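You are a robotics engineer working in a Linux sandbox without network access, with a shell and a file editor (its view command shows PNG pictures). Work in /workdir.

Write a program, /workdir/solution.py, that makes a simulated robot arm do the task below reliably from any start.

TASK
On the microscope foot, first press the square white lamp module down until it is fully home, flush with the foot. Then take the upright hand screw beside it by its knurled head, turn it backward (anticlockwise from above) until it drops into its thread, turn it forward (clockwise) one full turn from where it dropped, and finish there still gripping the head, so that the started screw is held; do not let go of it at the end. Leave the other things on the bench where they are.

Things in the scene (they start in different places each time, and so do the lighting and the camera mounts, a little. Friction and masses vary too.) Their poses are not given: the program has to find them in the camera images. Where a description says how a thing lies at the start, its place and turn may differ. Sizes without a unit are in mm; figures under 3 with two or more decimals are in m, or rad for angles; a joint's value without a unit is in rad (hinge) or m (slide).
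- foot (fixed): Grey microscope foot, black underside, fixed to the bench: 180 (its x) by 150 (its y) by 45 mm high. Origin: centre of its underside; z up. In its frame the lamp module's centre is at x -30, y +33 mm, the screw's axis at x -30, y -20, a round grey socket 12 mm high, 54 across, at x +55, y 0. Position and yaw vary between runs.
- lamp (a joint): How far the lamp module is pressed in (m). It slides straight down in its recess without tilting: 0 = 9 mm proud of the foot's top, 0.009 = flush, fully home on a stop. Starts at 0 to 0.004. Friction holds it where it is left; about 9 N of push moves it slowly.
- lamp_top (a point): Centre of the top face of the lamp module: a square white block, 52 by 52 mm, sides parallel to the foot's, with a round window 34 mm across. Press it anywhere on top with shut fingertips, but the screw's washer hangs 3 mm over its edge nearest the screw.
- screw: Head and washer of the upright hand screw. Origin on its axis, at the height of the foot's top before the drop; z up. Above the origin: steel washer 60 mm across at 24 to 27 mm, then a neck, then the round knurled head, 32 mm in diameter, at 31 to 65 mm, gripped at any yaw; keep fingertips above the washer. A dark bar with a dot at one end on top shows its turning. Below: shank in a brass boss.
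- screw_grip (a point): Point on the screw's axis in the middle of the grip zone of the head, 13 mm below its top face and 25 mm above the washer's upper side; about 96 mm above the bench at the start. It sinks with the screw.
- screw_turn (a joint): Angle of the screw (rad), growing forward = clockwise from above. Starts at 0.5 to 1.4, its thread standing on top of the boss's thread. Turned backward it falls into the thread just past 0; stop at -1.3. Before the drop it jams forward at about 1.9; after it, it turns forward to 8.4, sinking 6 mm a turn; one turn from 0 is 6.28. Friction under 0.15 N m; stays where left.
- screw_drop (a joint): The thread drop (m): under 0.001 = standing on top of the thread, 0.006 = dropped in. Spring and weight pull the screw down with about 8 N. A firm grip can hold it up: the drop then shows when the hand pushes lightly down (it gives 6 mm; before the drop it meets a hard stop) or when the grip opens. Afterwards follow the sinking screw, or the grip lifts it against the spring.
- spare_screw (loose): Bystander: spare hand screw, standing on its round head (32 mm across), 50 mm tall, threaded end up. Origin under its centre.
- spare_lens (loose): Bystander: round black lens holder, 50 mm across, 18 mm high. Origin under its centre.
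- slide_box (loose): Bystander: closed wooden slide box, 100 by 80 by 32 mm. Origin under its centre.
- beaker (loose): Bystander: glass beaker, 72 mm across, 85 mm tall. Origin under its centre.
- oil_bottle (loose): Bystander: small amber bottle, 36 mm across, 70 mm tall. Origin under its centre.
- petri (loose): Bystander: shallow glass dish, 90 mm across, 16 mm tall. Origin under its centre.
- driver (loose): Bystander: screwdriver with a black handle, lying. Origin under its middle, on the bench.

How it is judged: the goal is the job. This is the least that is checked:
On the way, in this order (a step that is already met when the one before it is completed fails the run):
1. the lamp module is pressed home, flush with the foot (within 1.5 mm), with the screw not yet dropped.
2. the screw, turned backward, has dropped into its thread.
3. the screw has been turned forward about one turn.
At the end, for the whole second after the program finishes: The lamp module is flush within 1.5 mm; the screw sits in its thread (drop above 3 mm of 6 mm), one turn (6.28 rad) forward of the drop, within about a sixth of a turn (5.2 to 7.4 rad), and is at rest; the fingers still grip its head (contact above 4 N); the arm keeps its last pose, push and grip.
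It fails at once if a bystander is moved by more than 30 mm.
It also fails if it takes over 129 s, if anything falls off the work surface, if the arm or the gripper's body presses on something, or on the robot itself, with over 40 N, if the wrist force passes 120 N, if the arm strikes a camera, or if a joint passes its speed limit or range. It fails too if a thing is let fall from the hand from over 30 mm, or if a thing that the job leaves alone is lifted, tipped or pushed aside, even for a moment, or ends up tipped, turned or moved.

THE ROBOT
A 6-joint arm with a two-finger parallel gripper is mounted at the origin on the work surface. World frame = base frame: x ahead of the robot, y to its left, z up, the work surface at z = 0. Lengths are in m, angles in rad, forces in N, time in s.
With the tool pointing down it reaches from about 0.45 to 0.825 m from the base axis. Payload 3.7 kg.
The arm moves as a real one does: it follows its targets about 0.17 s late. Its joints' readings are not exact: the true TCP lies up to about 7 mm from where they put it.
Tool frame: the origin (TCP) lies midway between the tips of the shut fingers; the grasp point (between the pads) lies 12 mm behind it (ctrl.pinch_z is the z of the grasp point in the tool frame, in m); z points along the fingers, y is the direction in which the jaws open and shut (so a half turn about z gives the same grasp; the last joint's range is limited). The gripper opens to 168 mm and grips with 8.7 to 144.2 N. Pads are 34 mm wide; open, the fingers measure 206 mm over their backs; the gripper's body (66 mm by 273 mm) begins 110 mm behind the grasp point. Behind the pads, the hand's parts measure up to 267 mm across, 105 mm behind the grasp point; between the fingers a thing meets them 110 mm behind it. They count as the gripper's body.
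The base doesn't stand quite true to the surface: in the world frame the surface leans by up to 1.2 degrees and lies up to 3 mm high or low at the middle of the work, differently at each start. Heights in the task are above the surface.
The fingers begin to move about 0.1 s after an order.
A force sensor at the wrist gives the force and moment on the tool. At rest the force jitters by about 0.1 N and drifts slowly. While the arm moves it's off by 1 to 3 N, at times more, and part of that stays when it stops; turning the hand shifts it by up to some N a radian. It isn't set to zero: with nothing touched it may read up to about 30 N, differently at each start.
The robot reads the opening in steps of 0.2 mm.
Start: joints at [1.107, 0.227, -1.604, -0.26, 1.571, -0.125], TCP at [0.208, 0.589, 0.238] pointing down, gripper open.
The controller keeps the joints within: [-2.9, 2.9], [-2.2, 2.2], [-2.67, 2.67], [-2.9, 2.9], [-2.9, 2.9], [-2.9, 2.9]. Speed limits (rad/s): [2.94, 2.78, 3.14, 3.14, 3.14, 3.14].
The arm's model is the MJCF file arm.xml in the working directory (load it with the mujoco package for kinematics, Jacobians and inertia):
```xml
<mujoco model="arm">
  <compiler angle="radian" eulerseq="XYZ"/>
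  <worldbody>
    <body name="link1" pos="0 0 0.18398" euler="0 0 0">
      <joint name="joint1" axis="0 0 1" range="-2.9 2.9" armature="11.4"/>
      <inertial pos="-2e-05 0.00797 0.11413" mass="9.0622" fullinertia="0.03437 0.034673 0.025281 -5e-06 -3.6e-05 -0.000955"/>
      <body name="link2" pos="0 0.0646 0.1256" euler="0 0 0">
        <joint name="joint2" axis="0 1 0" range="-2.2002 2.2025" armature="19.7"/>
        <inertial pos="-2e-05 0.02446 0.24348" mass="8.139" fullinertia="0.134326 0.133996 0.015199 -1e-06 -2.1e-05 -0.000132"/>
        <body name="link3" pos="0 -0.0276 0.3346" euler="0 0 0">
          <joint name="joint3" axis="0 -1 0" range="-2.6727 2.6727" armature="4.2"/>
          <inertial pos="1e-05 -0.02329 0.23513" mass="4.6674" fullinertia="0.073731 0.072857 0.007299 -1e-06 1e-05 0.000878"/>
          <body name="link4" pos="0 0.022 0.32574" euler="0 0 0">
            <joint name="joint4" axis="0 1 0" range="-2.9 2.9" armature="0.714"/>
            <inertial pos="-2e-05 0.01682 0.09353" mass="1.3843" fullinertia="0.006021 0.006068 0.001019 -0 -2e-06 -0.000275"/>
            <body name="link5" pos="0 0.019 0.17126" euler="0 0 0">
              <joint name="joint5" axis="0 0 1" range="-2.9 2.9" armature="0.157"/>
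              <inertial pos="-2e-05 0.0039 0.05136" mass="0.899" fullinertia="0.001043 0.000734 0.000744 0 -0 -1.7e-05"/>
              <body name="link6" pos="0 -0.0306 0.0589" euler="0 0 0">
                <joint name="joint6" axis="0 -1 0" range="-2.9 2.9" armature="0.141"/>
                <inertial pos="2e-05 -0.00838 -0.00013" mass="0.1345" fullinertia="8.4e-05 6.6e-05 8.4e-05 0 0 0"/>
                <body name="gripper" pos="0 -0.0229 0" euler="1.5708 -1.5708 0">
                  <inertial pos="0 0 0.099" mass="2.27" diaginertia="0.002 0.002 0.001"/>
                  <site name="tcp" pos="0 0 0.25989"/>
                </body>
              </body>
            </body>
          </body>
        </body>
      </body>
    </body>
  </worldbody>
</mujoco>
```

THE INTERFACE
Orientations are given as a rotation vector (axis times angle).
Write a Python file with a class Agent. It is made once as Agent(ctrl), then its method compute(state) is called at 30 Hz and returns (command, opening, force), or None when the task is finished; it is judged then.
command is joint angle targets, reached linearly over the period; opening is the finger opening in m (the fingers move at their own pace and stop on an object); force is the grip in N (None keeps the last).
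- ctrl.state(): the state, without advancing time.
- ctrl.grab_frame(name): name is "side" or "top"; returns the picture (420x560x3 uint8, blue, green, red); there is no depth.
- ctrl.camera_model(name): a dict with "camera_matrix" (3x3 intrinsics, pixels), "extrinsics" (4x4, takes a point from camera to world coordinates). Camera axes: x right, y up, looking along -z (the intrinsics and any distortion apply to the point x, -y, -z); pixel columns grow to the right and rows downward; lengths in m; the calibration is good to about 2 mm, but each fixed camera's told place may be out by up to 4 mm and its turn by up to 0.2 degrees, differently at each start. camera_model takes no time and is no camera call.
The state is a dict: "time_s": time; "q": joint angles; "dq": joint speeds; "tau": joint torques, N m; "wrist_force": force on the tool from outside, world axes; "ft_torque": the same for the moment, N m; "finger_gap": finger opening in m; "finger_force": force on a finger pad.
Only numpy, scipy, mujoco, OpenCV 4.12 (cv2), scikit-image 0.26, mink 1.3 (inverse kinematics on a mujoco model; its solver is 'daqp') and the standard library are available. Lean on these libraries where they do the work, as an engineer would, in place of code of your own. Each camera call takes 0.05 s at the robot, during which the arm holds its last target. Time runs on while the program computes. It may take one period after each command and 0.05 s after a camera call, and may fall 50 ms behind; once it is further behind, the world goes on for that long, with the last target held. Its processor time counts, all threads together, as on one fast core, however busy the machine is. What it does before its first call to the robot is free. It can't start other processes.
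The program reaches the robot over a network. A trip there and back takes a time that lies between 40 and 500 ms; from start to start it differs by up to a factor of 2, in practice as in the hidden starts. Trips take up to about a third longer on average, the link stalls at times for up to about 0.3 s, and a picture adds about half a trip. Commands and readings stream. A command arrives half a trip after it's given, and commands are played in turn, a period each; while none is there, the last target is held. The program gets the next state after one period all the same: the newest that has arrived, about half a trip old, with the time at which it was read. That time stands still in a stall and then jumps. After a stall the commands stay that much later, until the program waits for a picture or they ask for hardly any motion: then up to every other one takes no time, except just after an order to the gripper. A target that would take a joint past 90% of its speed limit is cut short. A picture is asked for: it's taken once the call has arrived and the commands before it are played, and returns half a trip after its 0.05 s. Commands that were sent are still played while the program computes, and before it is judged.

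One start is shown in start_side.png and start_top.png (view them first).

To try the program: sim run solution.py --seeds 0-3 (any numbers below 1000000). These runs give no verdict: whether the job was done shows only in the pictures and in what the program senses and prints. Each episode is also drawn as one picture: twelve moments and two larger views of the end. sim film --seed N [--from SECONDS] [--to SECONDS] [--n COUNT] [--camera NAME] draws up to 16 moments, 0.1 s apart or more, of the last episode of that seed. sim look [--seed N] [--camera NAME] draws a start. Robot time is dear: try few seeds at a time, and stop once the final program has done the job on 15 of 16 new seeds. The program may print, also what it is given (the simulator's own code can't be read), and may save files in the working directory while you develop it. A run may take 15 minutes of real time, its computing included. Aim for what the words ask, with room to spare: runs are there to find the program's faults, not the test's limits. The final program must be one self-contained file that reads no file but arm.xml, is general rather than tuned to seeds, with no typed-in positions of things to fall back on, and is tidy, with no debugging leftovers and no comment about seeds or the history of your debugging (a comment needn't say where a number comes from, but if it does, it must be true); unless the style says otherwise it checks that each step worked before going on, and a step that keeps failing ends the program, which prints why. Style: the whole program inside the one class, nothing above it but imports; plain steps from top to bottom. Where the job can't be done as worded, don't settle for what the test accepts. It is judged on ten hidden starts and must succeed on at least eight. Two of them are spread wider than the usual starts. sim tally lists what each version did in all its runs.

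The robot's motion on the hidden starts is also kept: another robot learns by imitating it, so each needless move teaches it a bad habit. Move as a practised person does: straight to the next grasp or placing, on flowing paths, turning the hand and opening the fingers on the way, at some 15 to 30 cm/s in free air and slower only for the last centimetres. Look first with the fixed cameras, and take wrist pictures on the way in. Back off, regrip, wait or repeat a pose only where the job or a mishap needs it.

View /workdir/start_side.png

View /workdir/start_top.png

```bash
cd /workdir; ls -la; cat arm.xml; sim --help; sim run --help; sim look --help; sim film --help; nproc
```

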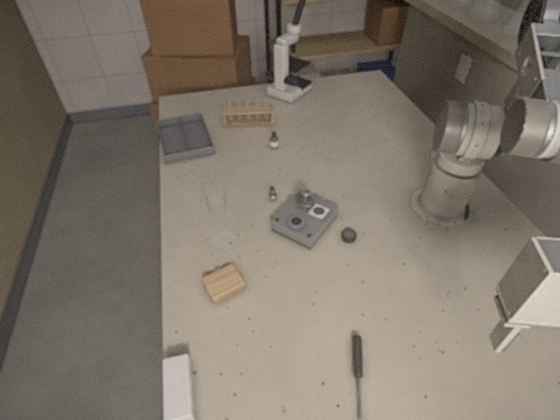

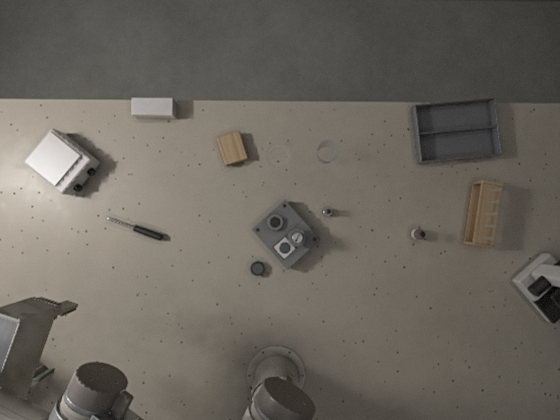

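```text
total 604
drwxr-xr-x  3 agent agent   4096 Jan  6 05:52 .
drwxr-xr-x 23 root  root    4096 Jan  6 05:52 ..
-rw-r--r--  1 agent agent   2089 Jan  1  1970 arm.xml
drwxr-xr-x  2 agent agent   4096 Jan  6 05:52 pics
-rw-r--r--  1 agent agent 322291 Jan  1  1970 start_side.png
-rw-r--r--  1 agent agent 275870 Jan  1  1970 start_top.png
<mujoco model="arm">
  <compiler angle="radian" eulerseq="XYZ"/>
  <worldbody>
    <body name="link1" pos="0 0 0.18398" euler="0 0 0">
      <joint name="joint1" axis="0 0 1" range="-2.9 2.9" armature="11.4"/>
      <inertial pos="-2e-05 0.00797 0.11413" mass="9.0622" fullinertia="0.03437 0.034673 0.025281 -5e-06 -3.6e-05 -0.000955"/>
      <body name="link2" pos="0 0.0646 0.1256" euler="0 0 0">
        <joint name="joint2" axis="0 1 0" range="-2.2002 2.2025" armature="19.7"/>
        <inertial pos="-2e-05 0.02446 0.24348" mass="8.139" fullinertia="0.134326 0.133996 0.015199 -1e-06 -2.1e-05 -0.000132"/>
        <body name="link3" pos="0 -0.0276 0.3346" euler="0 0 0">
          <joint name="joint3" axis="0 -1 0" range="-2.6727 2.6727" armature="4.2"/>
          <inertial pos="1e-05 -0.02329 0.23513" mass="4.6674" fullinertia="0.073731 0.072857 0.007299 -1e-06 1e-05 0.000878"/>
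          <body name="link4" pos="0 0.022 0.32574" euler="0 0 0">
            <joint name="joint4" axis="0 1 0" range="-2.9 2.9" armature="0.714"/>
            <inertial pos="-2e-05 0.01682 0.09353" mass="1.3843" fullinertia="0.006021 0.006068 0.001019 -0 -2e-06 -0.000275"/>
            <body name="link5" pos="0 0.019 0.17126" euler="0 0 0">
              <joint name="joint5" axis="0 0 1" range="-2.9 2.9" armature="0.157"/>
              <inertial pos="-2e-05 0.0039 0.05136" mass="0.899" fullinertia="0.001043 0.000734 0.000744 0 -0 -1.7e-05"/>
              <body name="link6" pos="0 -0.0306 0.0589" euler="0 0 0">
                <joint name="joint6" axis="0 -1 0" range="-2.9 2.9" armature="0.141"/>
                <inertial pos="2e-05 -0.00838 -0.00013" mass="0.1345" fullinertia="8.4e-05 6.6e-05 8.4e-05 0 0 0"/>
                <body name="gripper" pos="0 -0.0229 0" euler="1.5708 -1.5708 0">
                  <inertial pos="0 0 0.099" mass="2.27" diaginertia="0.002 0.002 0.001"/>
                  <site name="tcp" pos="0 0 0.25989"/>
                </body>
              </body>
            </body>
          </body>
        </body>
      </body>
    </body>
  </worldbody>
</mujoco>usage: sim [-h] {run,look,film,tally} ...

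positional arguments:
  {run,look,film,tally}

options:
  -h, --help            show this help message and exit
usage: sim run [-h] [--seeds SEEDS] [--film] program

positional arguments:
  program

options:
  -h, --help     show this help message and exit
  --seeds SEEDS
  --film
usage: sim look [-h] [--seed SEED] [--camera CAMERA]

options:
  -h, --help       show this help message and exit
  --seed SEED
  --camera CAMERA
usage: sim film [-h] [--seed SEED] [--from START] [--to STOP] [--n N]
                [--camera CAMERA]

options:
  -h, --help       show this help message and exit
  --seed SEED
  --from START
  --to STOP
  --n N
  --camera CAMERA
4
```

```bash
cd /workdir; ls pics; python -c "
import cv2,numpy as np
a=cv2.imread('start_top.png')[185:285,235:335];b=cv2.imread('start_side.png')[165:265,255:355]
cv2.imwrite('/tmp/z.png',np.hstack([cv2.resize(x,None,fx=7,fy=7,interpolation=cv2.INTER_CUBIC) for x in (a,b)]))"; time sim look --seed 1; sim tally; ls -la pics
```

View /tmp/z.png

```text
picture: /workdir/pics/look_1.png
no runs yet
total 332
drwxr-xr-x 2 agent agent   4096 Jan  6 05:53 .
drwxr-xr-x 3 agent agent   4096 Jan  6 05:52 ..
-rw-r--r-- 1 agent agent 330051 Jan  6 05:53 look_1.png

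real	0m5.383s
user	0m0.029s
sys	0m0.012s
```

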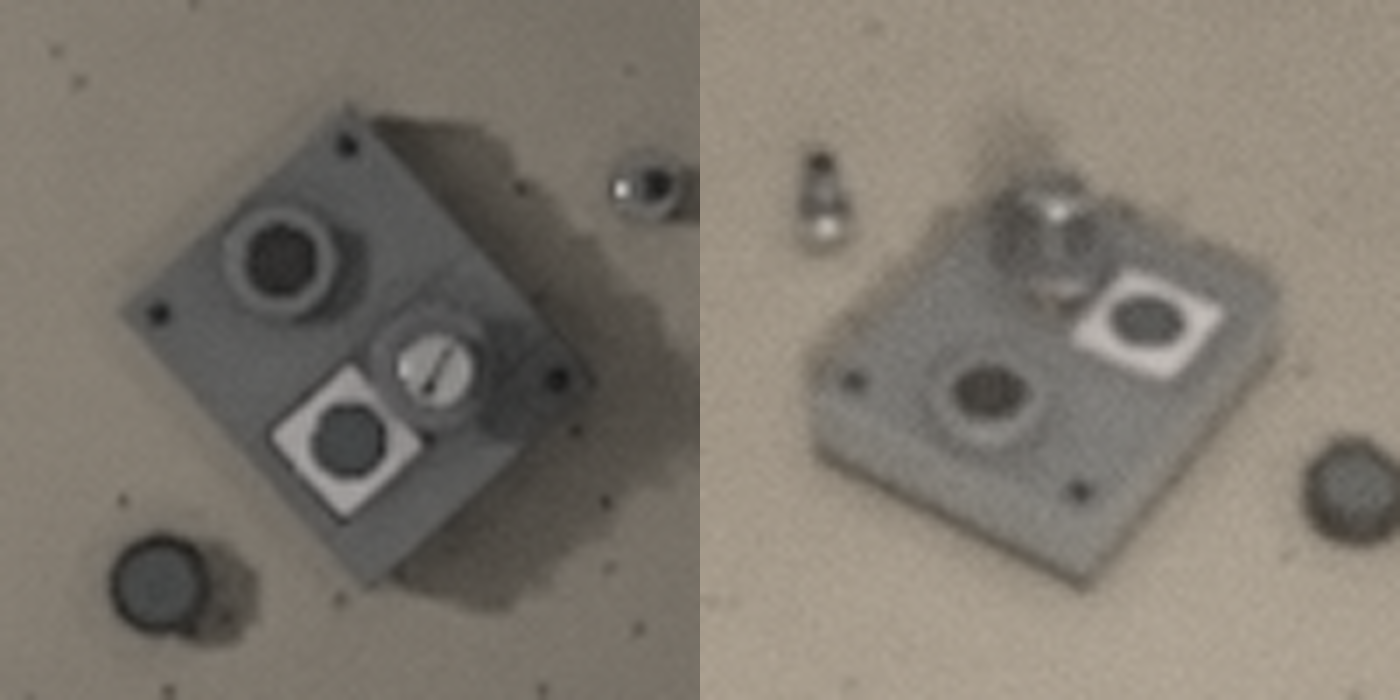

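```bash
cd /workdir; mkdir -p dev data; cat > dev/cap.py <<'E'
import numpy as np, pickle, time, os
class Agent:
    def __init__(s, ctrl):
        s.c=ctrl
    def compute(s, st):
        c=s.c; d={'st':st}
        print([a for a in dir(c) if not a.startswith('_')], c.pinch_z)
        for n in ('top','side'):
            t=c.state()['time_s']
            d[n]=c.grab_frame(n); d[n+'_m']=c.camera_model(n)
            print(n,t,c.state()['time_s'])
        print(st); print(d['top_m'],d['side_m'])
        k=len(os.listdir('/workdir/data'))
        pickle.dump(d,open(f'/workdir/data/{k:02d}_{os.getpid()}.pkl','wb'))
        return None
E
time sim run dev/cap.py --seeds 0-1; ls data pics
```

```text
seed 0: ran (2.5 s)
  peaks (forces smoothed over 0.04 s; joint_speed as a share of its limit): {'wrist_N': 0.03, 'joint_speed': 0.0}
  printed:
    ['Unreachable', 'camera_model', 'grab_frame', 'pinch_z', 'state'] -0.0115
    top 0.0 0.3917
    side 0.3917 1.025
    {'time_s': 0.0, 'q': array([ 1.10689968,  0.22662405, -1.60423304, -0.25952166,  1.57080141,
           -0.12510564]), 'dq': array([ 0.00078654, -0.00053844, -0.00107691, -0.00123236, -0.0011121 ,
            0.00022285]), 'tau': array([-1.28628764e-01, -5.01554286e+01,  3.70031486e+01, -8.79355729e+00,
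           -1.31610991e-02,  5.52727371e-03]), 'wrist_force': array([  8.57441693,  16.57514884, -27.76944114]), 'ft_torque': array([ 0.40432384, -0.51234394, -0.18012104]), 'finger_force': 0.0, 'finger_gap': 0.168103}
    {'camera_matrix': array([[359.89857519,   0.        , 285.83087147],
           [  0.        , 359.89857519, 209.03916985],
           [  0.        ,   0.        ,   1.        ]]), 'extrinsics': array([[-0.00593295,  0.99700258, -0.07714044,  0.49408423],
           [-0.99994361, -0.0065945 , -0.0083239 , -0.03728474],
           [-0.00880765,  0.07708671,  0.99698549,  1.22325896],
           [ 0.        ,  0.        ,  0.        ,  1.        ]])} {'camera_matrix': array([[374.81311532,   0.        , 280.05725965],
           [  0.        , 374.81311532, 207.269886  ],
           [  0.        ,   0.        ,   1.        ]]), 'extrinsics': array([[-0.98402337, -0.11511981,  0.13581399,  0.7391668 ],
           [ 0.17723395, -0.70586585,  0.6858145 ,  0.75539316],
           [ 0.01691562,  0.69892834,  0.71499163,  0.90218512],
           [ 0.        ,  0.        ,  0.        ,  1.        ]])}
seed 1: ran (2.28 s)
  peaks (forces smoothed over 0.04 s; joint_speed as a share of its limit): {'wrist_N': 0.03, 'joint_speed': 0.0}
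  printed:
    ['Unreachable', 'camera_model', 'grab_frame', 'pinch_z', 'state'] -0.0115
    top 0.0 0.3167
    side 0.3167 0.8417
    {'time_s': 0.0, 'q': array([ 1.10691045,  0.22722723, -1.60423414, -0.25952543,  1.57081382,
           -0.1250987 ]), 'dq': array([-0.00037752,  0.00030239, -0.00103913,  0.00017446,  0.00185087,
            0.00109044]), 'tau': array([-7.53498549e-01, -4.44031381e+01,  3.71799561e+01, -8.84549633e+00,
           -3.20322132e-02,  1.27043499e-02]), 'wrist_force': array([  2.49459326, -15.73375417,  -7.15889612]), 'ft_torque': array([-0.16839032,  0.06198364, -0.18294666]), 'finger_force': 0.0, 'finger_gap': 0.168103}
    {'camera_matrix': array([[359.89857519,   0.        , 285.83087147],
           [  0.        , 359.89857519, 209.03916985],
           [  0.        ,   0.        ,   1.        ]]), 'extrinsics': array([[-2.02054958e-02,  9.97302421e-01, -7.05664099e-02,
             4.99240492e-01],
           [-9.99795797e-01, -2.01325003e-02,  1.74556813e-03,
            -1.24848300e-02],
           [ 3.20181053e-04,  7.05872701e-02,  9.97505556e-01,
             1.24466811e+00],
           [ 0.00000000e+00,  0.00000000e+00,  0.00000000e+00,
             1.00000000e+00]])} {'camera_matrix': array([[374.81311532,   0.        , 280.05725965],
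           [  0.        , 374.81311532, 207.269886  ],
           [  0.        ,   0.        ,   1.        ]]), 'extrinsics': array([[-9.77476540e-01, -1.49562294e-01,  1.48898403e-01,
             7.53328705e-01],
           [ 2.11043931e-01, -6.93620398e-01,  6.88731590e-01,
             7.80916031e-01],
           [ 2.70693185e-04,  7.04643075e-01,  7.09561881e-01,
             9.01274545e-01],
           [ 0.00000000e+00,  0.00000000e+00,  0.00000000e+00,
             1.00000000e+00]])}
2 run
data:
00_985.pkl
01_986.pkl

pics:
look_1.png

real	0m6.869s
user	0m0.027s
sys	0m0.008s
```

```bash
cd /workdir; sed -i '/print(/d' dev/cap.py; sim run dev/cap.py --seeds 2-15 | grep -c ran; ls data; python -c "
import pickle,glob,cv2,numpy as np
D=[pickle.load(open(f,'rb')) for f in sorted(glob.glob('data/*.pkl'))]
for n in ('top','side'):
  cv2.imwrite(f'/tmp/{n}.png',np.vstack([np.hstack([d[n] for d in D[i:i+4]]) for i in range(0,16,4)]))
"
```

View /tmp/top.png

View /tmp/side.png

```text
14
00_985.pkl
01_986.pkl
02_1188.pkl
03_1193.pkl
04_1190.pkl
05_1191.pkl
06_1552.pkl
07_1549.pkl
08_1555.pkl
09_1558.pkl
10_1863.pkl
11_1915.pkl
12_1860.pkl
13_1918.pkl
14_2208.pkl
15_2182.pkl
```

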